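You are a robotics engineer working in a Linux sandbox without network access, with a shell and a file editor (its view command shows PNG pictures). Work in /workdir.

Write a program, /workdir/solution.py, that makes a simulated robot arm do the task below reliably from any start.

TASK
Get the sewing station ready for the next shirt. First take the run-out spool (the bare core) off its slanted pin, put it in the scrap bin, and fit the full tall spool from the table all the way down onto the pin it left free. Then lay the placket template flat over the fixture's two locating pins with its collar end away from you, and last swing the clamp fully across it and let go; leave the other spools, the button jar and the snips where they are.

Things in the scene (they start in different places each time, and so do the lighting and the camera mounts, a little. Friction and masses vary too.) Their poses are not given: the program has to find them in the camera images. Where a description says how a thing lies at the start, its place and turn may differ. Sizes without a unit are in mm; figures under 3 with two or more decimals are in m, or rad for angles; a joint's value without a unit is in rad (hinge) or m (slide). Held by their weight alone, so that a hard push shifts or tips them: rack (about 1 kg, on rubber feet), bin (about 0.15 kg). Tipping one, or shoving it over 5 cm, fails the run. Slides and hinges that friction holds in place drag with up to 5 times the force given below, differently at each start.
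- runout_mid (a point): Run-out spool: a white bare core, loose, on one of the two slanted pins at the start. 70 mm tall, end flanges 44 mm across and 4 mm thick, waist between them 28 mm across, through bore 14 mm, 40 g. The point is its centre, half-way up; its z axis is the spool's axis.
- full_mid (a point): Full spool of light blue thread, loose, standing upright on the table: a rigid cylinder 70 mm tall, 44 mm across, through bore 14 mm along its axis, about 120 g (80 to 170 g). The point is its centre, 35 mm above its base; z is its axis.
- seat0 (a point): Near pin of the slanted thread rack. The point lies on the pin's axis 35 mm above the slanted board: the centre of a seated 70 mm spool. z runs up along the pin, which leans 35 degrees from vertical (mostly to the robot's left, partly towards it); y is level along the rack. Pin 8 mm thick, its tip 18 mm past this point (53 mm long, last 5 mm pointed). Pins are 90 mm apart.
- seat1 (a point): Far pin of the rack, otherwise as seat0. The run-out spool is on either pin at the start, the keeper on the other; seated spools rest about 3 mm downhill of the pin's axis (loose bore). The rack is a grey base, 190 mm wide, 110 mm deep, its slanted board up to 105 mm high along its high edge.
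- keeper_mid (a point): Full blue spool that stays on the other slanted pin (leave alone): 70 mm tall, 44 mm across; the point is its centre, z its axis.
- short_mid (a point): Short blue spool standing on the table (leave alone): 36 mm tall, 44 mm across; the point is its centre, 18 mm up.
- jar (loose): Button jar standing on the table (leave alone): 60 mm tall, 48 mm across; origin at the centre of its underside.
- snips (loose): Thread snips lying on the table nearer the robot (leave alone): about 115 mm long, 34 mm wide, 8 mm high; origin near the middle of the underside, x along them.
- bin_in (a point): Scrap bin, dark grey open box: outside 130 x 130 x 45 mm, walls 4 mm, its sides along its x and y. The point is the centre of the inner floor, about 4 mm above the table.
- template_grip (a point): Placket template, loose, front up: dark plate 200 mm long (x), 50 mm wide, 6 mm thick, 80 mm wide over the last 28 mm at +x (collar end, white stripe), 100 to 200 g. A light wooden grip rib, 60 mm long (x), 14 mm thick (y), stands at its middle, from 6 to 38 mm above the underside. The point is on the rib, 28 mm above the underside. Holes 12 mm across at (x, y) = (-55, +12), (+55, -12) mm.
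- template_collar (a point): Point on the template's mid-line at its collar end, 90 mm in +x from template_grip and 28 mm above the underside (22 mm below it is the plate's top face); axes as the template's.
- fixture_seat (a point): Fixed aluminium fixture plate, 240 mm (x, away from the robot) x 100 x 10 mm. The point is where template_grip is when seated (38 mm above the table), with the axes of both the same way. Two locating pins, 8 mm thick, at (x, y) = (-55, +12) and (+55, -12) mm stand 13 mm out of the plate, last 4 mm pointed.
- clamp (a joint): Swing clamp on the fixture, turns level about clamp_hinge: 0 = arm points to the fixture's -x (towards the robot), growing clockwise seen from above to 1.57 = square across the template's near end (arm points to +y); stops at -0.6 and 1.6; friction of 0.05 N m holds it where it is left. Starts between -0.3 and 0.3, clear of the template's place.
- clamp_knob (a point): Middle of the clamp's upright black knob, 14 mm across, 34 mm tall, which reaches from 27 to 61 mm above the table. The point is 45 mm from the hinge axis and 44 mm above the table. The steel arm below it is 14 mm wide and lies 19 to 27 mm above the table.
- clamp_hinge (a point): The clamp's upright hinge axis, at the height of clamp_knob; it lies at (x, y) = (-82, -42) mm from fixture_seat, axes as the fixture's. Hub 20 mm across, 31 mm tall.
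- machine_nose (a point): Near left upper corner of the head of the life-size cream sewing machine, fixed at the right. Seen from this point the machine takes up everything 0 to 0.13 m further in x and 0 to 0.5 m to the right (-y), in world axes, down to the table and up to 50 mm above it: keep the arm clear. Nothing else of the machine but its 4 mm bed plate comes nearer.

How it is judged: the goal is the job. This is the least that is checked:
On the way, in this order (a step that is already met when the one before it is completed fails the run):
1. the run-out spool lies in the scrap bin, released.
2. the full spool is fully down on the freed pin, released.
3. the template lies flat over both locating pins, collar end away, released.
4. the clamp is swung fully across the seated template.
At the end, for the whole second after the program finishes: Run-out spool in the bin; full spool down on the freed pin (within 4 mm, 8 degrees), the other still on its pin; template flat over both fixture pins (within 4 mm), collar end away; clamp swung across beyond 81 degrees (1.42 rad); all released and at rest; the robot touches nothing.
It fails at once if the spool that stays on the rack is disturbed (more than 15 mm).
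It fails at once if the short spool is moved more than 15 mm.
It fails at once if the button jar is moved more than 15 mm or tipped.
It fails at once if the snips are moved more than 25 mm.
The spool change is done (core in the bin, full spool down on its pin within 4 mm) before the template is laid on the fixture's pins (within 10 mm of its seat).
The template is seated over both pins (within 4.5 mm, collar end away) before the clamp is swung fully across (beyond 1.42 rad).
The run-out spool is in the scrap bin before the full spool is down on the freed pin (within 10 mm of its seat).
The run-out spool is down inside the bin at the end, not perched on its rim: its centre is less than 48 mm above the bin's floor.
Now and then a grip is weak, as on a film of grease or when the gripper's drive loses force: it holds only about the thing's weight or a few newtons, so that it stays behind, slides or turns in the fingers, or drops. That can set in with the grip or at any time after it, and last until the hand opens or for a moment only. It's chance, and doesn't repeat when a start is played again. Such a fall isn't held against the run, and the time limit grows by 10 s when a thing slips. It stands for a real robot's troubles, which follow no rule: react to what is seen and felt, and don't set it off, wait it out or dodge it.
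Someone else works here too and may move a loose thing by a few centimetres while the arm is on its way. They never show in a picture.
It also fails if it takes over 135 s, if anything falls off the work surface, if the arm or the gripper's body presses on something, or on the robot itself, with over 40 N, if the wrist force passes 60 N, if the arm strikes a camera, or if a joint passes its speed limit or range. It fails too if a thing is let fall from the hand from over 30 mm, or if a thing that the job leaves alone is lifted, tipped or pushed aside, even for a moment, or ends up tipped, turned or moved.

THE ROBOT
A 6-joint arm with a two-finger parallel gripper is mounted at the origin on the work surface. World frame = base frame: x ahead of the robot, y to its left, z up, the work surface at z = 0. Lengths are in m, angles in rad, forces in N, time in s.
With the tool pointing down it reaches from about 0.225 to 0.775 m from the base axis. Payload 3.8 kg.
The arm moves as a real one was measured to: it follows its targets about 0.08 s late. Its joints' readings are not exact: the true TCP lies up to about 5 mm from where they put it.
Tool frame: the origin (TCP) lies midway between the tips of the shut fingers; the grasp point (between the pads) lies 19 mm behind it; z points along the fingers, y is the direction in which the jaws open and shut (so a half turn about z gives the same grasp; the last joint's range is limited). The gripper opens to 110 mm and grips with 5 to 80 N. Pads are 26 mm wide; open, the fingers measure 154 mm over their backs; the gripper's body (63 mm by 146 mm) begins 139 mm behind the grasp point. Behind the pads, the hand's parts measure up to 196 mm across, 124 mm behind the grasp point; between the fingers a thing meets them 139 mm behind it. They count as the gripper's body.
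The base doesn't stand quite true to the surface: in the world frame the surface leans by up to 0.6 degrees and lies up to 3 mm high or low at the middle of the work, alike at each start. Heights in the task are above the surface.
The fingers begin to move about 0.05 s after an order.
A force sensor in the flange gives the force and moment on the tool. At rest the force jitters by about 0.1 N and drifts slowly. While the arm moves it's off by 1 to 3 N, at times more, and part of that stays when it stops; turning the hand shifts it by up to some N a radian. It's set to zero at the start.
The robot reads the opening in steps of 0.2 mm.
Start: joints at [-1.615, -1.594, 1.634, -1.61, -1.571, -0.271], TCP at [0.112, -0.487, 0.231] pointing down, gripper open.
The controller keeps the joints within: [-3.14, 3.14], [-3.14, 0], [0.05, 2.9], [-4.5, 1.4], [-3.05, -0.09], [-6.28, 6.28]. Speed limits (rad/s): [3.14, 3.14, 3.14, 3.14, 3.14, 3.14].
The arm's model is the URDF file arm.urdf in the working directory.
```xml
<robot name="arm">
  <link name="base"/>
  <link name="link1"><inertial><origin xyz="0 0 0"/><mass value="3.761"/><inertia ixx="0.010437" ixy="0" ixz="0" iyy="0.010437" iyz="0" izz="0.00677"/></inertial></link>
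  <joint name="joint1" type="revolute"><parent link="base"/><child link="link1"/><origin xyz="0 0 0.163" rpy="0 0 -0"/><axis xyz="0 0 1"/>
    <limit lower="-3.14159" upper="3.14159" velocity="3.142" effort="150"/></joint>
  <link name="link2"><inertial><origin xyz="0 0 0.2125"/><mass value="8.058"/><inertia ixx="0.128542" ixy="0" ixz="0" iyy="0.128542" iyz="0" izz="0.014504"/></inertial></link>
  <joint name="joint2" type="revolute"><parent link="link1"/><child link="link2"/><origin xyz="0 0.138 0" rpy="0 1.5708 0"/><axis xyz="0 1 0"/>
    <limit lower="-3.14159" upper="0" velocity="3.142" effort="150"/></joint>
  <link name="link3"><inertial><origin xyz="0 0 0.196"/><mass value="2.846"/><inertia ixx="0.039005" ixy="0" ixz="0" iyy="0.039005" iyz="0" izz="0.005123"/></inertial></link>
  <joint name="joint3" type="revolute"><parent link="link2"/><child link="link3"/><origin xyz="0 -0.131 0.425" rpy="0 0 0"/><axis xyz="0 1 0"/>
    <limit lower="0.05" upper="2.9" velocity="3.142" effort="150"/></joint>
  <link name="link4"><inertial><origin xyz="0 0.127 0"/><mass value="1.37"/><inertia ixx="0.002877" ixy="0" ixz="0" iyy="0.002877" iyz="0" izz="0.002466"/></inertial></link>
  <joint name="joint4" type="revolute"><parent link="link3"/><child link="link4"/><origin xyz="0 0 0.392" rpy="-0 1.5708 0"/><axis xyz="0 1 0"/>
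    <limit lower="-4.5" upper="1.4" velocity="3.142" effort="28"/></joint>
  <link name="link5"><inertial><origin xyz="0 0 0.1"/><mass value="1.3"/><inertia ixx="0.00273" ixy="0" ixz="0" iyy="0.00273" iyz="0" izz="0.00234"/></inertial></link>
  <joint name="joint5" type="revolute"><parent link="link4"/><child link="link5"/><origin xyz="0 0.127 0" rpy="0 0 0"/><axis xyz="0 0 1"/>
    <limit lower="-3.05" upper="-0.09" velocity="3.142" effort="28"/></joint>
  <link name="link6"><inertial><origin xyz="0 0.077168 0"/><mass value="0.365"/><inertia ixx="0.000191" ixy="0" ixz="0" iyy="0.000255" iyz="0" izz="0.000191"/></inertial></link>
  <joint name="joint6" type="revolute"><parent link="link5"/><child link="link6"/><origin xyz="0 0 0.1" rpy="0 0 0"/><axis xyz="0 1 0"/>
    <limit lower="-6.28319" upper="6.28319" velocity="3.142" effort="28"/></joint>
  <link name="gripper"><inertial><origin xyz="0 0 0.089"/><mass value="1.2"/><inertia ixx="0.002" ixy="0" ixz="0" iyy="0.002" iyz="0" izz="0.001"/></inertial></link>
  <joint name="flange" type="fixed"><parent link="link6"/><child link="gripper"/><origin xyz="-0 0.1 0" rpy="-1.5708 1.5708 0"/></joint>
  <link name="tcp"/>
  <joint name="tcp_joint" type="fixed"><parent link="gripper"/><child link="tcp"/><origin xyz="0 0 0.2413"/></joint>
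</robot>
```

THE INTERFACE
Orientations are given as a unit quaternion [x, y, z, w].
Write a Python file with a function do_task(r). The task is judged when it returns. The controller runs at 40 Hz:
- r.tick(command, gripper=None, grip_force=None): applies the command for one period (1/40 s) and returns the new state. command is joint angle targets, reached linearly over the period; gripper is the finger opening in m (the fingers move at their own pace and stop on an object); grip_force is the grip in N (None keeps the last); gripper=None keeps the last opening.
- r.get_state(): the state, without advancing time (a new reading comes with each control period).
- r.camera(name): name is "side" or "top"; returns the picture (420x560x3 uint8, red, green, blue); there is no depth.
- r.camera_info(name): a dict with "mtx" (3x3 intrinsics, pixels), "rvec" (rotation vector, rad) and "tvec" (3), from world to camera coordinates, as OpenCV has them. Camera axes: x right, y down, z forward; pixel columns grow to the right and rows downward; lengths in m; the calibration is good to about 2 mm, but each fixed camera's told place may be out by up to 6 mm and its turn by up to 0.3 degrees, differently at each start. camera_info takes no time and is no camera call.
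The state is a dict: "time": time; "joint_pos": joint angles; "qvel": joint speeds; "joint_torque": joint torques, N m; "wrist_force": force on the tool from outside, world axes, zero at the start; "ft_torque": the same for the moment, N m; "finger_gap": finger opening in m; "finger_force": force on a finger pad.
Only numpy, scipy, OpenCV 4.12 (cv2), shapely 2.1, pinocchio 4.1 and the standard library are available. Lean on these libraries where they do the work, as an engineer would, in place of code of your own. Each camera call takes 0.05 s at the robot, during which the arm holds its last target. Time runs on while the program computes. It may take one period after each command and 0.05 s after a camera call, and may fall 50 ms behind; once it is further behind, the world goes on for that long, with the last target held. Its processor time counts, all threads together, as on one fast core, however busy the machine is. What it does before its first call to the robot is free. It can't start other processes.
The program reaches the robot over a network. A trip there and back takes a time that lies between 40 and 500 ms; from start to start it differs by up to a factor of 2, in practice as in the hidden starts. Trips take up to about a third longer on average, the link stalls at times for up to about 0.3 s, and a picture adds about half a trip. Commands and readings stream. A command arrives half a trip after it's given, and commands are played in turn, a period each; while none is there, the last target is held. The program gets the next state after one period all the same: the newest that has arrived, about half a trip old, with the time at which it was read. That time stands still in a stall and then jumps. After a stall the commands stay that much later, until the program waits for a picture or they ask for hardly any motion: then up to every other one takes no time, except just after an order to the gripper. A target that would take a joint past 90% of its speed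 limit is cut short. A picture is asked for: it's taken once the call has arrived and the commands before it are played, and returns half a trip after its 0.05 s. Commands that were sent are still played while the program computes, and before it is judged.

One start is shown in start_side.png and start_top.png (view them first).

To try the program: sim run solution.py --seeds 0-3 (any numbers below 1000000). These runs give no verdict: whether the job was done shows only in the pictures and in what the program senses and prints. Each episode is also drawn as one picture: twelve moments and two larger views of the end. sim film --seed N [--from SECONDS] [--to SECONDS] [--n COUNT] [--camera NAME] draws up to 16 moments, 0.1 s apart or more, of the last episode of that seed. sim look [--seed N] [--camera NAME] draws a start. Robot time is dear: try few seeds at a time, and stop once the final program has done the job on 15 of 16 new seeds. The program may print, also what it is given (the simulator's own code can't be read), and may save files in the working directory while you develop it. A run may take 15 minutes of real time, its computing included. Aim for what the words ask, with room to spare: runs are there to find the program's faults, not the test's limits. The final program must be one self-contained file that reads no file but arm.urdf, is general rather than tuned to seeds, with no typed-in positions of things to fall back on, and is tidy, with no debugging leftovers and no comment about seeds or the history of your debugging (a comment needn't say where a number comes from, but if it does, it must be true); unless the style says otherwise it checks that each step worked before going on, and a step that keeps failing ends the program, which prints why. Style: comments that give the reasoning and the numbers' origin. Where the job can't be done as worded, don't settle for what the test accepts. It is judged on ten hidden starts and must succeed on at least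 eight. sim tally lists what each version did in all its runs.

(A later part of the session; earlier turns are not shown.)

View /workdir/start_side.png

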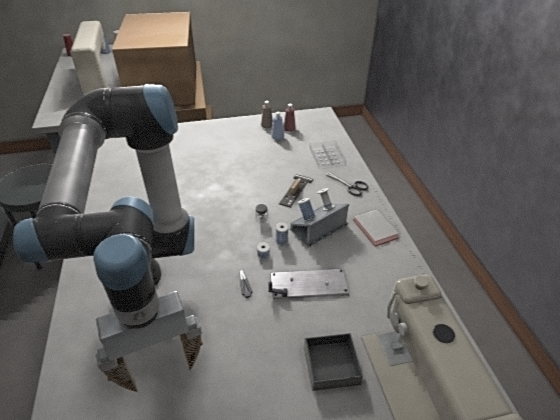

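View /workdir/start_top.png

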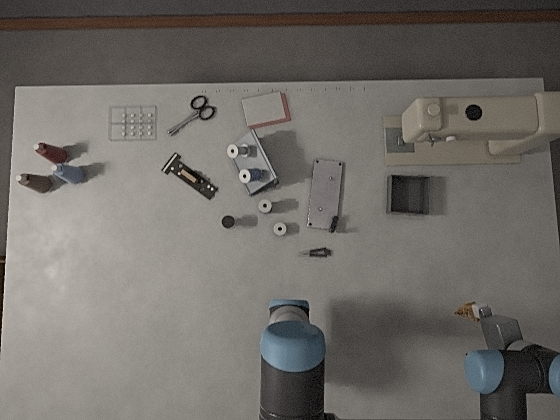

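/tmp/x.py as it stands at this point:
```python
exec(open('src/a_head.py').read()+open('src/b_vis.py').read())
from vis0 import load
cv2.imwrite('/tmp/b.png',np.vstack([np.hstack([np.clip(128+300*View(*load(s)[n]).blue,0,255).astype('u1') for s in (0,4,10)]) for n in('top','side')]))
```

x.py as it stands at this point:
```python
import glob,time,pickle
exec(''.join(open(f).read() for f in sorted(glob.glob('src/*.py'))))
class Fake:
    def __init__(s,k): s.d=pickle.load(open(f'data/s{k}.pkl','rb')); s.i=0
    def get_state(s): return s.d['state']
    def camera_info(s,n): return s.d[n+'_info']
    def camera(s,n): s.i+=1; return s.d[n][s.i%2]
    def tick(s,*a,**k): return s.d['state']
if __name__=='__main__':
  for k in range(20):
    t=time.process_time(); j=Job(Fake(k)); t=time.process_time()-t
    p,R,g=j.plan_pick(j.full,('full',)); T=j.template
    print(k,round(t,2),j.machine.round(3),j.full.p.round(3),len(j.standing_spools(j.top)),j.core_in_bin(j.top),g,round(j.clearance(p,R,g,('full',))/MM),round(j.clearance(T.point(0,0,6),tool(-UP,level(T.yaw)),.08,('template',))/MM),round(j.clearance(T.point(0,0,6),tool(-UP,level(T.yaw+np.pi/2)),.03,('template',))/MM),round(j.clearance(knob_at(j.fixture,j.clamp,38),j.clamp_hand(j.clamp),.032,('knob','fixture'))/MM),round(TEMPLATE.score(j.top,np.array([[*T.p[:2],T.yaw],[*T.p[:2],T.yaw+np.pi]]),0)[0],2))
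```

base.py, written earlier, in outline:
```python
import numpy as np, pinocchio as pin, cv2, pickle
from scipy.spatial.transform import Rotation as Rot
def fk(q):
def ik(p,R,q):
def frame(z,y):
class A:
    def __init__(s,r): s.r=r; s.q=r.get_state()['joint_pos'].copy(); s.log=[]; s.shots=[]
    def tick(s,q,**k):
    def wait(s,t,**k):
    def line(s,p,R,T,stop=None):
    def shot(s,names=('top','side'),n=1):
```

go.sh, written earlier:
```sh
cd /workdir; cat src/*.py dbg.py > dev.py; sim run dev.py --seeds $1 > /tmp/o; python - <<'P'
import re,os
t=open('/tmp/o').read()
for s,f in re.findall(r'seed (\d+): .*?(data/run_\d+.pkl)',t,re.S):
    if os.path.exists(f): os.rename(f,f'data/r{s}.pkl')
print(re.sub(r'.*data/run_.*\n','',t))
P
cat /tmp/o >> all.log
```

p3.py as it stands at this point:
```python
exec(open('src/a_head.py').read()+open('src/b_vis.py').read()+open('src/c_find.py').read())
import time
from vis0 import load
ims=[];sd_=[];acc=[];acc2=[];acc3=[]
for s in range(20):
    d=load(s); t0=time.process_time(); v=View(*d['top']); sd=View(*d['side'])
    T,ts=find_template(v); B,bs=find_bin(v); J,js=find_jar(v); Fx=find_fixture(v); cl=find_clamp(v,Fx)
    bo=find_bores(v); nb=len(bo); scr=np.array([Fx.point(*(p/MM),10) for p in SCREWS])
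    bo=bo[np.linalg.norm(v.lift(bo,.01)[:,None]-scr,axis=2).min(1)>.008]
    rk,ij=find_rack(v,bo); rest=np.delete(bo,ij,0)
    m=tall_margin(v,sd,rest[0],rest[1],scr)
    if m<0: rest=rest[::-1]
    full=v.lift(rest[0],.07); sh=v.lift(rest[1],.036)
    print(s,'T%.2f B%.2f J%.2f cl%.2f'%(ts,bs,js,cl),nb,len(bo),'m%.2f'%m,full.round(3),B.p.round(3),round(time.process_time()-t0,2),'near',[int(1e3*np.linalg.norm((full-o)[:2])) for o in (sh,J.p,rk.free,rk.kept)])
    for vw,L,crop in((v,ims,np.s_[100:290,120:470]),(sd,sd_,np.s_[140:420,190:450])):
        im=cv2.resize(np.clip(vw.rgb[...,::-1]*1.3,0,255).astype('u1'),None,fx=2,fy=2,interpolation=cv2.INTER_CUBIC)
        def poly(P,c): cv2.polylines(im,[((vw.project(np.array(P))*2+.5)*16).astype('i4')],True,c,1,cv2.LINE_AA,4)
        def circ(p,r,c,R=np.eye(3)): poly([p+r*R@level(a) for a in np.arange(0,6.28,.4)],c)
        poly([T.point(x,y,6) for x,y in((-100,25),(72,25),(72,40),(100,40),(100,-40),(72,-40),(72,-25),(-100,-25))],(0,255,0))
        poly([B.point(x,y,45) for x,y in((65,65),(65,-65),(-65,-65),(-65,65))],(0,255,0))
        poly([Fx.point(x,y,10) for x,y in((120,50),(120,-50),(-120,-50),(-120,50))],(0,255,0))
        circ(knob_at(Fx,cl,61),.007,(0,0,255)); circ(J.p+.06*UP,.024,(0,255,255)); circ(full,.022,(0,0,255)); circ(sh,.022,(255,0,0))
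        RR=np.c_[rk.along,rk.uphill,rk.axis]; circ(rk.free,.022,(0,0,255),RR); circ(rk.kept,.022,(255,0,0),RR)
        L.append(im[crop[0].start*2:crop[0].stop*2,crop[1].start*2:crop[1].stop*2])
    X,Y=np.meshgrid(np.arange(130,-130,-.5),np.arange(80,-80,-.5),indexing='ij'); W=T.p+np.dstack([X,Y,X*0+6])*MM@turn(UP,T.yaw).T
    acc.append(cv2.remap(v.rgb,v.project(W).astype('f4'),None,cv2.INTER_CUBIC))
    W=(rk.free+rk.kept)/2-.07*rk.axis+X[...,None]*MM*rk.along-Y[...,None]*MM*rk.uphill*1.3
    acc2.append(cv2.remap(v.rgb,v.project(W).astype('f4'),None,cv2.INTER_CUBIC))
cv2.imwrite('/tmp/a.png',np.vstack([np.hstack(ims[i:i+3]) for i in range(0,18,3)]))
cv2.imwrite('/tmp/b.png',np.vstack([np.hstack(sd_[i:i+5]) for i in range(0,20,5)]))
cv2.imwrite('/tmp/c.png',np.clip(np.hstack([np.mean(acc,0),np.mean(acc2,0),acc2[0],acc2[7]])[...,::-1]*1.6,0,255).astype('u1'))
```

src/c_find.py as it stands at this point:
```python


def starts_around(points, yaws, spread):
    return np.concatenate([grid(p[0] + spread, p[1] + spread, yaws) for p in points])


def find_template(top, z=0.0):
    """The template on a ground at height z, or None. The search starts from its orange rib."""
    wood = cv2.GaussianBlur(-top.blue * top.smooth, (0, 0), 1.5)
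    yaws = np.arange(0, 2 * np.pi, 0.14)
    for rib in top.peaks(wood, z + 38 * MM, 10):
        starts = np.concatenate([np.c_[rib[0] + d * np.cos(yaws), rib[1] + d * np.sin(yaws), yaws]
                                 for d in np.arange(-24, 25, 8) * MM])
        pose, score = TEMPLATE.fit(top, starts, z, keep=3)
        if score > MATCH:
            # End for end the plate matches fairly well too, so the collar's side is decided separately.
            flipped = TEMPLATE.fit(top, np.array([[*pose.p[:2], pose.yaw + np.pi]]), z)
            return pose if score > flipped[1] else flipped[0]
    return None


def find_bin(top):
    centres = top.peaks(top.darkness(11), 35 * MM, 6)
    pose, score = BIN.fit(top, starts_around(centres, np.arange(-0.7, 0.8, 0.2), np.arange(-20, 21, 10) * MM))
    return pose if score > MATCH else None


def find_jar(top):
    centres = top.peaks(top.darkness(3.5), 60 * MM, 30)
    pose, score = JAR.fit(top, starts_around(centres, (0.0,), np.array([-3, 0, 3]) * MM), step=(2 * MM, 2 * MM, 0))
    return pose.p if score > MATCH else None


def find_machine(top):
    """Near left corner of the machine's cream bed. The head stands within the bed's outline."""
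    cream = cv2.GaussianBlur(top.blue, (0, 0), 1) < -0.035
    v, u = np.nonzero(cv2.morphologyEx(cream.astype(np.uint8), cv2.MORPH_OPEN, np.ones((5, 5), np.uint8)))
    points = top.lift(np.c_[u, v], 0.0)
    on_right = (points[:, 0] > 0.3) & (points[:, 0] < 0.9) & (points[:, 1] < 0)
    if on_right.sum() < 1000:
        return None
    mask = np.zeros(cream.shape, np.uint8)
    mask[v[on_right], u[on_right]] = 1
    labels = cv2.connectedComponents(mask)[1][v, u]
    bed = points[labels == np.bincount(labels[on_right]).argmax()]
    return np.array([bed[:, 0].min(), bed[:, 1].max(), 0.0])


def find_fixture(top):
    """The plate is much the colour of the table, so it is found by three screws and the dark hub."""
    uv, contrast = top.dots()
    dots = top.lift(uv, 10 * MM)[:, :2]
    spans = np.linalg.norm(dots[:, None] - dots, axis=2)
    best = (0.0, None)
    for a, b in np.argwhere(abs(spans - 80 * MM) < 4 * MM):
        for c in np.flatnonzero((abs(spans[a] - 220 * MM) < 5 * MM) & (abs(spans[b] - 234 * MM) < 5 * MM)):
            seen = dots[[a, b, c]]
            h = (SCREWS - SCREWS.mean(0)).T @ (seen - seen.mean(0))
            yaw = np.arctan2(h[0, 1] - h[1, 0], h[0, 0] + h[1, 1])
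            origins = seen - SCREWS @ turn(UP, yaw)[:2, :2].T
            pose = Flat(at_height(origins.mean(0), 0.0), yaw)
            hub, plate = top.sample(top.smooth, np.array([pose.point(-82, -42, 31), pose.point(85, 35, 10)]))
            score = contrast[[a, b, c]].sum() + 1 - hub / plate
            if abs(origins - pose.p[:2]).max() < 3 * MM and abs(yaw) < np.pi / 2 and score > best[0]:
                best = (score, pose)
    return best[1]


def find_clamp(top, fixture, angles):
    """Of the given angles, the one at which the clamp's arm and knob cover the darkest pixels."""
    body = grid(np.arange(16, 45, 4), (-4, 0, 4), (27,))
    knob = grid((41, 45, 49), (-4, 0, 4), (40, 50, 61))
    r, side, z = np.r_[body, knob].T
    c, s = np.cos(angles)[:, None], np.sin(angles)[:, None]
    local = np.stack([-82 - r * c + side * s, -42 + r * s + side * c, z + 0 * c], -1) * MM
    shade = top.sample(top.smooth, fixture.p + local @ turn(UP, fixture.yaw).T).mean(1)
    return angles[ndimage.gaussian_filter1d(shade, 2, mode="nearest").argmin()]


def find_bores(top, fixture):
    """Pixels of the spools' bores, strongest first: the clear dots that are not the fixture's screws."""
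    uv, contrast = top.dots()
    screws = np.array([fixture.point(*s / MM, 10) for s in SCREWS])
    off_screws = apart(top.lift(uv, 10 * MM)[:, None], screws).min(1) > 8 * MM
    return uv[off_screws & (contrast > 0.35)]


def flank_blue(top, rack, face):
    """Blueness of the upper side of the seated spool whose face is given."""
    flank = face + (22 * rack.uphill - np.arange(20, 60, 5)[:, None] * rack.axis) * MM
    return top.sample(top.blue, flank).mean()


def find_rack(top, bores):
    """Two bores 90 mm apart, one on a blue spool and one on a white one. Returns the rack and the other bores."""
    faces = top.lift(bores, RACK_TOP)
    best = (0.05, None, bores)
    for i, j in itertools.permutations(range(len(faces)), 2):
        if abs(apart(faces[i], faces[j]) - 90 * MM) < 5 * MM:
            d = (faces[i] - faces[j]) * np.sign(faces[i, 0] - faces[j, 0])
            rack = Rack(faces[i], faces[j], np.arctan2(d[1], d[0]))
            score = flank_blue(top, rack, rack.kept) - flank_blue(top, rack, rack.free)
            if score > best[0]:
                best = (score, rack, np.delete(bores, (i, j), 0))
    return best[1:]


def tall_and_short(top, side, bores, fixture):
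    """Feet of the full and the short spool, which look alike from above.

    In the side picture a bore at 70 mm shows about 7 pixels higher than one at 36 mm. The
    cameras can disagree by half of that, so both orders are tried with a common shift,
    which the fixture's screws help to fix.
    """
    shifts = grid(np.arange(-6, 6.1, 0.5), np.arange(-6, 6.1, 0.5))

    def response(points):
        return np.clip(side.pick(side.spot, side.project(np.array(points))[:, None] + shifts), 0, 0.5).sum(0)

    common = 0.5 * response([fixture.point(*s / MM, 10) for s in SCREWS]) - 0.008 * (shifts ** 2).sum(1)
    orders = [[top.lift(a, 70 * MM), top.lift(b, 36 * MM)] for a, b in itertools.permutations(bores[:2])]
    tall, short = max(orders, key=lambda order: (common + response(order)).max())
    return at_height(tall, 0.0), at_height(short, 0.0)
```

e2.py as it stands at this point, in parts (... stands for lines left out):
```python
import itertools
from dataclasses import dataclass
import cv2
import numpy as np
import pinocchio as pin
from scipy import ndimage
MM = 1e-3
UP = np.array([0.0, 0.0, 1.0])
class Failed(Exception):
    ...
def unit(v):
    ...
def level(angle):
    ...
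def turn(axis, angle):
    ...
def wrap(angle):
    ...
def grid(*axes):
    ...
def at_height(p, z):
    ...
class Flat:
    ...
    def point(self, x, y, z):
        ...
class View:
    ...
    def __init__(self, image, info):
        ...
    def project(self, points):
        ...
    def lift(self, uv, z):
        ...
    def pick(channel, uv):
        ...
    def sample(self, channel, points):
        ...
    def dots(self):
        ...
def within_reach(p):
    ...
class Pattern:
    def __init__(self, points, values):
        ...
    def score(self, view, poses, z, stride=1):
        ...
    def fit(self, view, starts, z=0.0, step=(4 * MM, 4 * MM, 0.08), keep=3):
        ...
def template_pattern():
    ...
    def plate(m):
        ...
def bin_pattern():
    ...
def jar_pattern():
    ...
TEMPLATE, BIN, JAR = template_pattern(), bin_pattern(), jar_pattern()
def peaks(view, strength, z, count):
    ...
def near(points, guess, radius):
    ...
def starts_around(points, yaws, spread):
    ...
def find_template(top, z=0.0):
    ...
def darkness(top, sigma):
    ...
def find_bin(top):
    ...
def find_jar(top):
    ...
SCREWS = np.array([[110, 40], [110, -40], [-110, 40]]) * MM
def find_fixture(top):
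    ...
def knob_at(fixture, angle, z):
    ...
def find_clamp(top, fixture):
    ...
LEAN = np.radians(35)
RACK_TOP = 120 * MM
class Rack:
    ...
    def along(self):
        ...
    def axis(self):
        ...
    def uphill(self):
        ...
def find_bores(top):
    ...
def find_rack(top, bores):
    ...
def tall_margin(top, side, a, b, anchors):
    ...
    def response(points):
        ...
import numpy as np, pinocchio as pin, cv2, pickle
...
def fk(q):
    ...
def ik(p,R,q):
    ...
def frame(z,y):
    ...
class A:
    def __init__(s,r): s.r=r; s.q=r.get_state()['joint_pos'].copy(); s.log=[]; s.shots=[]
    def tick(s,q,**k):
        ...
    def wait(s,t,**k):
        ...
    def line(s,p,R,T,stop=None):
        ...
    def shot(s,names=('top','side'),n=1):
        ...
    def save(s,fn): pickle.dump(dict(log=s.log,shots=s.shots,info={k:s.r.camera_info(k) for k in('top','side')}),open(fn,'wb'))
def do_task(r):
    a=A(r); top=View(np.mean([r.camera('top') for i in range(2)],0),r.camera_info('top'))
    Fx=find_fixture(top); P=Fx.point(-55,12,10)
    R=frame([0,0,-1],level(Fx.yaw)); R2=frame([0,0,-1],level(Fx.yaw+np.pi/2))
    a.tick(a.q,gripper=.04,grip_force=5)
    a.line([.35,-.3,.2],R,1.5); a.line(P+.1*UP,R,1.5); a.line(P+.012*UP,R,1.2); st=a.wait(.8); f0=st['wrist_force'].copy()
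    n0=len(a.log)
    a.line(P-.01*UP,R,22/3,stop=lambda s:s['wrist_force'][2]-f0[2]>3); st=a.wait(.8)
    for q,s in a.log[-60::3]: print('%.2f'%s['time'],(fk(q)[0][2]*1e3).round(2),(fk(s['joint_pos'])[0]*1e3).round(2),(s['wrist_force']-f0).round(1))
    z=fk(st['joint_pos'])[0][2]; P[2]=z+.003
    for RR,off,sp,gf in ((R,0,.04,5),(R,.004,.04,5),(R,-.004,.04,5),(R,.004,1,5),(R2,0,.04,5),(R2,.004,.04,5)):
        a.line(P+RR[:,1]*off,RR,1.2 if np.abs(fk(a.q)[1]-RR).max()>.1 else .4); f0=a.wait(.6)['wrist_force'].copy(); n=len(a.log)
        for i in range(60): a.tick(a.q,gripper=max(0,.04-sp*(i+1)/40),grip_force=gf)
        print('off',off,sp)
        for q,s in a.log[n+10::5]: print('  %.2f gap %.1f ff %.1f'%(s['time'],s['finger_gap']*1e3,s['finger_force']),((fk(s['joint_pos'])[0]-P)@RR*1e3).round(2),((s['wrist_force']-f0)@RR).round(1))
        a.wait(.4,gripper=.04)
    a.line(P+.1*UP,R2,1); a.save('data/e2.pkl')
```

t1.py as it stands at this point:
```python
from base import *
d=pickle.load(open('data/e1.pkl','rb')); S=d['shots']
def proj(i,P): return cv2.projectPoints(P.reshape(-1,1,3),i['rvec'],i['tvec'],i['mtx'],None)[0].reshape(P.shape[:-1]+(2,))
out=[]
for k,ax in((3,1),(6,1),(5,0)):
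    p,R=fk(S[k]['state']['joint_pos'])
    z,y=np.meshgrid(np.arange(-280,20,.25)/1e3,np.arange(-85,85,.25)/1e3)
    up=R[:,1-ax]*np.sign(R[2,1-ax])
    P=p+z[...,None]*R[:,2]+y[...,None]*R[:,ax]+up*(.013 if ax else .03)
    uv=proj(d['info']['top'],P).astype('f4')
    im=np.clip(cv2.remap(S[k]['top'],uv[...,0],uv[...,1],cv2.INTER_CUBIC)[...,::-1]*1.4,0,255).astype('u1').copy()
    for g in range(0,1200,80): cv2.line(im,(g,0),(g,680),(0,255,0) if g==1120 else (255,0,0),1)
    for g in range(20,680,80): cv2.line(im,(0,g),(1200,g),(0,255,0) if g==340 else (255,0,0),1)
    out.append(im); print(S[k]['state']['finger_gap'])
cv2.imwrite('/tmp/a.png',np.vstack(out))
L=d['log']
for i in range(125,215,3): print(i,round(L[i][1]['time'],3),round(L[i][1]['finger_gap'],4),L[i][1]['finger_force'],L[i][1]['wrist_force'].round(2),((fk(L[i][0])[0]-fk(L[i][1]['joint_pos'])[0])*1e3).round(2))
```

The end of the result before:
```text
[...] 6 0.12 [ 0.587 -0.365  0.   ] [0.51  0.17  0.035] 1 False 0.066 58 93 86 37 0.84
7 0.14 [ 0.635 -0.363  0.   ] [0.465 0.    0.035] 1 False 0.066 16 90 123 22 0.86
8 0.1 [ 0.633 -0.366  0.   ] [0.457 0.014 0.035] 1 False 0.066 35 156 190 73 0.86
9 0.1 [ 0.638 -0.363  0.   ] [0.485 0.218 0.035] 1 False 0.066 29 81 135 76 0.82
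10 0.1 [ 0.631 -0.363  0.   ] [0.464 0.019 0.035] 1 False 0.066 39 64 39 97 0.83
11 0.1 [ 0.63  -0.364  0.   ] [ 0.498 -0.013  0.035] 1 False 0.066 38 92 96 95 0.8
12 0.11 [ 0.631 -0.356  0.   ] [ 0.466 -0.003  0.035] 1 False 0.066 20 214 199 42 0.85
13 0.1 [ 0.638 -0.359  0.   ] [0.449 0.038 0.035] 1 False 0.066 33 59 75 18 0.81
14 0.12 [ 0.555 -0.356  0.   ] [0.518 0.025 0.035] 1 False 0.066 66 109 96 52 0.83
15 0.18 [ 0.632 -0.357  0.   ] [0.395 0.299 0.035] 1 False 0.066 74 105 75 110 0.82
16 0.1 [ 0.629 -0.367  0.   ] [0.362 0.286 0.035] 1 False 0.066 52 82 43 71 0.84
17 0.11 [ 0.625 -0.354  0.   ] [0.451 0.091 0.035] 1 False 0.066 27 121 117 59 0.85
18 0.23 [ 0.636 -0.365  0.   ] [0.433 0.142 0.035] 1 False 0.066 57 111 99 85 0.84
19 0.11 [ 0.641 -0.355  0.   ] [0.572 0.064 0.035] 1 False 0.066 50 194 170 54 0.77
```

```bash
cd /workdir; python - <<'E'
s=open('src/c_find.py').read()
a=s.index("    cream = cv2"); b=s.index("def find_fixture")
s=s[:a]+'''    warm = -cv2.GaussianBlur(top.blue, (0, 0), 1)
    v, u = np.indices(warm.shape)
    points = top.lift(np.dstack([u, v]), 0.0)
    on_right = (points[..., 0] > 0.3) & (points[..., 0] < 0.9) & (points[..., 1] < 0)
    limit = 0.035
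    for _ in range(2):
        cream = cv2.morphologyEx(((warm > limit) & on_right).astype(np.uint8), cv2.MORPH_OPEN, np.ones((5, 5), np.uint8))
        if cream.sum() < 1000:
            return None
        labels = cv2.connectedComponents(cream)[1]
        machine = labels == np.bincount(labels[labels > 0]).argmax()
        # Shadows can be slightly warm too; the second pass asks for most of the machine's own colour.
        limit = 0.65 * np.median(warm[machine])
    return np.array([points[machine, 0].min(), points[machine, 1].max(), 0.0])


'''+s[b:]
open('src/c_find.py','w').write(s)
E
python x.py | cut -c1-32; bash go.sh 0-1
```

```text
0 0.28 [ 0.639 -0.367  0.   ] [0
1 0.11 [ 0.633 -0.355  0.   ] [0
2 0.1 [ 0.647 -0.366  0.   ] [0.
3 0.11 [ 0.638 -0.372  0.   ] [0
4 0.1 [ 0.63  -0.367  0.   ] [0.
5 0.1 [ 0.632 -0.366  0.   ] [0.
6 0.1 [ 0.639 -0.372  0.   ] [0.
7 0.1 [ 0.64  -0.368  0.   ] [0.
8 0.1 [ 0.636 -0.37   0.   ] [0.
9 0.11 [ 0.64  -0.365  0.   ] [0
10 0.11 [ 0.634 -0.367  0.   ] [
11 0.11 [ 0.633 -0.368  0.   ] [
12 0.11 [ 0.636 -0.362  0.   ] [
13 0.11 [ 0.645 -0.366  0.   ] [
14 0.11 [ 0.637 -0.361  0.   ] [
15 0.14 [ 0.637 -0.364  0.   ] [
16 0.11 [ 0.633 -0.371  0.   ] [
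17 0.1 [ 0.632 -0.361  0.   ] [0
18 0.19 [ 0.633 -0.362  0.   ] [
19 0.11 [ 0.644 -0.359  0.   ] [
seed 0: ran (114.43 s, 0.82 s of it while the program computed)
  peaks (forces smoothed over 0.04 s; joint_speed as a share of its limit): {'wrist_N': 27.29, 'joint_speed': 0.71}
  printed:
      10.5 s  DBG fixture [ 0.479 -0.211  0.01 ] [-3.9  0.1  6.1]
      10.5 s  feel for the fixture: done
      25.7 s  DBG bin floor 6.851658962309235
      30.8 s  bin the core: done
      39.9 s  DBG rack [0.601 0.2   0.064] [-4.2 -0.2  5.1] rel along/up/axis [-0.4 -0.4 -0.9]
      40.5 s  feel for the free pin: done
      42.8 s  DBG full moved 0.6
      54.5 s  DBG insertion left 0.4066608557125357 force [-7.8 -5.9 -2.9]
      56.4 s  DBG seated off 1.2 keeper moved 2.1 blue 0.24 0.24
      56.4 s  fit the full spool: done
      58.5 s  DBG template moved 0.2
      62.5 s  DBG template [0.467 0.433 0.006] z 3.4 lengthwise True
      77.8 s  DBG template contact high -0.1 force [-10.3  -1.2  15.8]
      80.7 s  DBG template error 1.2
      80.7 s  lay the template: done
      80.7 s  DBG clamp 0.02 room 107.5
      86.1 s  DBG clamp force [-2.6  2.1 -1.3] gap 11.3
      88.1 s  DBG clamp 1.32 template error 1.3
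      88.1 s  swing the clamp: the clamp stands at only 1.32 rad
      89.2 s  DBG clamp 1.32 room 131.3
      94.5 s  DBG clamp force [-2.1  5.1  5.8] gap 11.3
      96.4 s  DBG clamp 1.32 template error 1.4
      96.4 s  swing the clamp: the clamp stands at only 1.32 rad
      97.5 s  DBG clamp 1.34 room 131.6
     102.7 s  DBG clamp force [-1.9  5.4  4.8] gap 11.3
     104.6 s  DBG clamp 1.34 template error 1.3
     104.6 s  swing the clamp: the clamp stands at only 1.34 rad
     105.7 s  DBG clamp 1.34 room 131.7
     110.9 s  DBG clamp force [-2.2  5.4  4.7] gap 11.3
     112.8 s  DBG clamp 1.32 template error 1.4
     112.8 s  swing the clamp: the clamp stands at only 1.32 rad
    Stopped: could not swing the clamp in 4 tries
seed 1: ran (120.26 s, 0.64 s of it while the program computed)
  peaks (forces smoothed over 0.04 s; joint_speed as a share of its limit): {'wrist_N': 51.45, 'joint_speed': 0.71}
  printed:
      14.6 s  DBG fixture [ 0.6   -0.203  0.01 ] [ 5.3 -8.9  5.9]
      14.6 s  feel for the fixture: done
      29.9 s  DBG bin floor 6.036324748126397
      34.0 s  bin the core: done
      43.6 s  DBG rack [0.526 0.203 0.064] [ 4.3 -8.5  5.8] rel along/up/axis [-0.5 -0.9  0.5]
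      44.2 s  feel for the free pin: done
      46.7 s  DBG full moved 0.2
      59.9 s  DBG insertion left 0.2626599924869878 force [-1.2  9.  -3.7]
      61.9 s  DBG seated off 1.0 keeper moved 1.2 blue 0.22 0.21
      61.9 s  fit the full spool: done
      63.4 s  DBG template moved 0.1
      68.5 s  DBG template [0.403 0.429 0.006] z 3.5 lengthwise True
      84.5 s  DBG template contact high -0.2 force [-2.   7.8 15.3]
      87.9 s  DBG template error 0.5
      87.9 s  lay the template: done
      87.9 s  DBG clamp 1.12 room 118.9
      91.7 s  swing the clamp: the fingers missed the knob
      93.6 s  DBG clamp 0.14 room 64.6
      99.4 s  DBG clamp force [-4.9  1.   0.1] gap 11.6
     101.4 s  DBG clamp 1.20 template error 1.0
     101.4 s  swing the clamp: the clamp stands at only 1.20 rad
     102.7 s  DBG clamp 1.20 room 119.2
     108.0 s  DBG clamp force [-3.4  3.6  4.6] gap 11.6
     110.0 s  DBG clamp 1.24 template error 1.0
     110.0 s  swing the clamp: the clamp stands at only 1.24 rad
     111.3 s  DBG clamp 1.24 room 119.2
     116.6 s  DBG clamp force [-3.6  3.5  3.7] gap 11.6
     118.6 s  DBG clamp 1.22 template error 1.0
     118.6 s  swing the clamp: the clamp stands at only 1.22 rad
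    Stopped: could not swing the clamp in 4 tries
seed 0 drawn, picture: /workdir/pics/film_24_0.png
seed 1 drawn, picture: /workdir/pics/film_24_1.png
2 run
```

```bash
cd /workdir; cat > rl.py <<'E'
import glob,time,pickle,sys
exec(''.join(open(f).read() for f in sorted(glob.glob('src/*.py'))))
from base import fk
def run(k): return pickle.load(open(f'data/r{k}.pkl','rb'))
def sheet(k,fn,crop=np.s_[100:300,110:470],z=1.8,n=3):
    d=run(k); T=[]
    for nme,t,im,q in d['pics'][1:]:
        if nme=='top':
            a=cv2.resize(np.clip(im[crop][...,::-1]*1.4,0,255).astype('u1'),None,fx=z,fy=z,interpolation=cv2.INTER_CUBIC); cv2.putText(a,'%.1f'%t,(5,20),0,.7,(0,0,255),2); T.append(a)
    while len(T)%n: T.append(T[0]*0)
    cv2.imwrite(fn,np.vstack([np.hstack(T[i:i+n]) for i in range(0,len(T),n)]))
def trace(k,a,b,st=4):
    for q,g,f,s in run(k)['log'][::st]:
        if a<=s['time']<=b: print('%.2f'%s['time'],(fk(q)[0]*1e3).round(1),(fk(s['joint_pos'])[0]*1e3).round(1),s['wrist_force'].round(1),'gap %.1f ff %.1f'%(s['finger_gap']*1e3,s['finger_force']))
E
python -c "
from rl import *
sheet(1,'/tmp/a.png')
for k in (0,1):
  L=run(k)['log']; last=-9
  F=np.array([np.linalg.norm(l[3]['wrist_force']) for l in L]); T=np.array([l[3]['time'] for l in L])
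  print(k,[(round(T[i],1),round(F[i])) for i in range(len(F)) if F[i]>11 and F[i]==F[max(0,i-20):i+20].max()])
trace(1,89,91.7)
"
```

View /tmp/a.png

```text
0 [(np.float64(5.7), 29), (np.float64(11.9), 12), (np.float64(13.8), 13), (np.float64(14.7), 11), (np.float64(16.7), 12), (np.float64(17.6), 12), (np.float64(20.2), 16), (np.float64(22.1), 16), (np.float64(23.6), 15), (np.float64(24.3), 14), (np.float64(25.9), 18), (np.float64(26.8), 15), (np.float64(28.4), 16), (np.float64(31.3), 11), (np.float64(32.0), 11), (np.float64(35.8), 16), (np.float64(48.9), 12), (np.float64(51.1), 11), (np.float64(52.1), 11), (np.float64(53.9), 17), (np.float64(55.3), 12), (np.float64(57.7), 14), (np.float64(59.0), 19), (np.float64(61.1), 14), (np.float64(62.8), 25), (np.float64(63.8), 14), (np.float64(64.8), 14), (np.float64(78.0), 20), (np.float64(80.0), 12), (np.float64(81.3), 11), (np.float64(83.7), 12), (np.float64(108.7), 11)]
1 [(np.float64(6.7), 23), (np.float64(7.8), 11), (np.float64(30.1), 12), (np.float64(39.2), 17), (np.float64(52.4), 12), (np.float64(57.3), 11), (np.float64(58.3), 11), (np.float64(59.6), 20), (np.float64(61.1), 11), (np.float64(64.4), 12), (np.float64(68.8), 22), (np.float64(84.8), 19), (np.float64(104.1), 75), (np.float64(112.6), 36)]
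89.08 [ 561.3 -233.6   89.2] [ 550.6 -255.3   90.9] [ 1.4  3.5 -0.9] gap 32.0 ff 0.0
89.19 [ 561.3 -233.6   83.2] [ 557.8 -240.5   90.9] [ 1.4  2.6 -0.3] gap 32.0 ff 0.0
89.29 [ 561.3 -233.6   73.2] [ 560.7 -234.7   90.9] [1.8 1.5 0.9] gap 32.0 ff 0.0
89.38 [ 561.3 -233.6   61.6] [ 561.3 -233.5   90.8] [1.6 2.1 0.6] gap 32.0 ff 0.0
89.49 [ 561.3 -233.6   51.5] [ 561.4 -233.6   89.3] [1.1 1.8 1. ] gap 32.0 ff 0.0
89.59 [ 561.3 -233.6   45.5] [ 561.4 -233.7   84.3] [1.2 1.6 0.7] gap 32.0 ff 0.0
89.69 [ 561.3 -233.6   43.9] [ 561.3 -233.6   75.2] [1.  2.  0.8] gap 32.0 ff 0.0
89.79 [ 561.3 -233.6   43.9] [ 561.3 -233.6   64.5] [1.8 2.  0.3] gap 32.0 ff 0.0
89.89 [ 561.3 -233.6   43.9] [ 561.2 -233.5   53.8] [1.4 1.5 0.5] gap 32.0 ff 0.0
89.99 [ 561.3 -233.6   43.9] [ 561.1 -233.5   46.7] [ 2.1  1.7 -1. ] gap 32.0 ff 0.0
90.08 [ 561.3 -233.6   43.9] [ 561.1 -233.5   44.1] [ 1.4  1.8 -0.6] gap 32.0 ff 0.0
90.19 [ 561.3 -233.6   43.9] [ 561.2 -233.6   43.8] [1.2 1.5 0. ] gap 32.0 ff 0.0
90.29 [ 561.3 -233.6   43.9] [ 561.3 -233.6   43.8] [1.3 1.4 0.1] gap 32.0 ff 0.0
90.39 [ 561.3 -233.6   43.9] [ 561.3 -233.6   43.9] [1.2 1.4 0. ] gap 32.0 ff 0.0
90.49 [ 561.3 -233.6   43.9] [ 561.3 -233.6   43.8] [1.3 1.5 0.3] gap 32.0 ff 0.0
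90.59 [ 561.3 -233.6   43.9] [ 561.3 -233.6   43.9] [1.1 1.5 0.1] gap 30.0 ff 0.0
90.69 [ 561.3 -233.6   43.9] [ 561.3 -233.6   43.9] [ 1.4  1.5 -0.1] gap 19.9 ff 0.0
90.79 [ 561.3 -233.6   43.9] [ 561.3 -233.6   43.9] [ 1.2  1.6 -0. ] gap 8.1 ff 0.0
90.88 [ 561.3 -233.6   43.9] [ 561.3 -233.6   43.9] [ 1.2  1.6 -0. ] gap 1.3 ff 0.0
90.99 [ 561.3 -233.6   43.9] [ 561.3 -233.6   43.9] [1.1 1.5 0.2] gap 0.5 ff 0.0
91.09 [ 561.3 -233.6   43.9] [ 561.3 -233.6   43.9] [1.  1.5 0.2] gap 0.5 ff 0.0
91.19 [ 561.3 -233.6   43.9] [ 561.3 -233.6   43.9] [1.2 1.3 0.2] gap 0.5 ff 0.0
91.29 [ 561.3 -233.6   43.9] [ 561.3 -233.6   43.9] [ 1.3  1.5 -0.2] gap 0.5 ff 0.0
91.38 [ 561.3 -233.6   43.9] [ 561.3 -233.6   43.9] [1.  1.6 0.2] gap 0.5 ff 0.0
91.49 [ 561.3 -233.6   43.9] [ 561.3 -233.6   43.9] [ 1.2  1.6 -0.1] gap 0.5 ff 0.0
91.59 [ 561.3 -233.6   43.9] [ 561.3 -233.6   43.9] [1.3 1.4 0.1] gap 21.7 ff 0.0
91.69 [ 561.3 -233.6   43.9] [ 561.3 -233.6   43.9] [1.3 1.6 0. ] gap 30.7 ff 0.0
```

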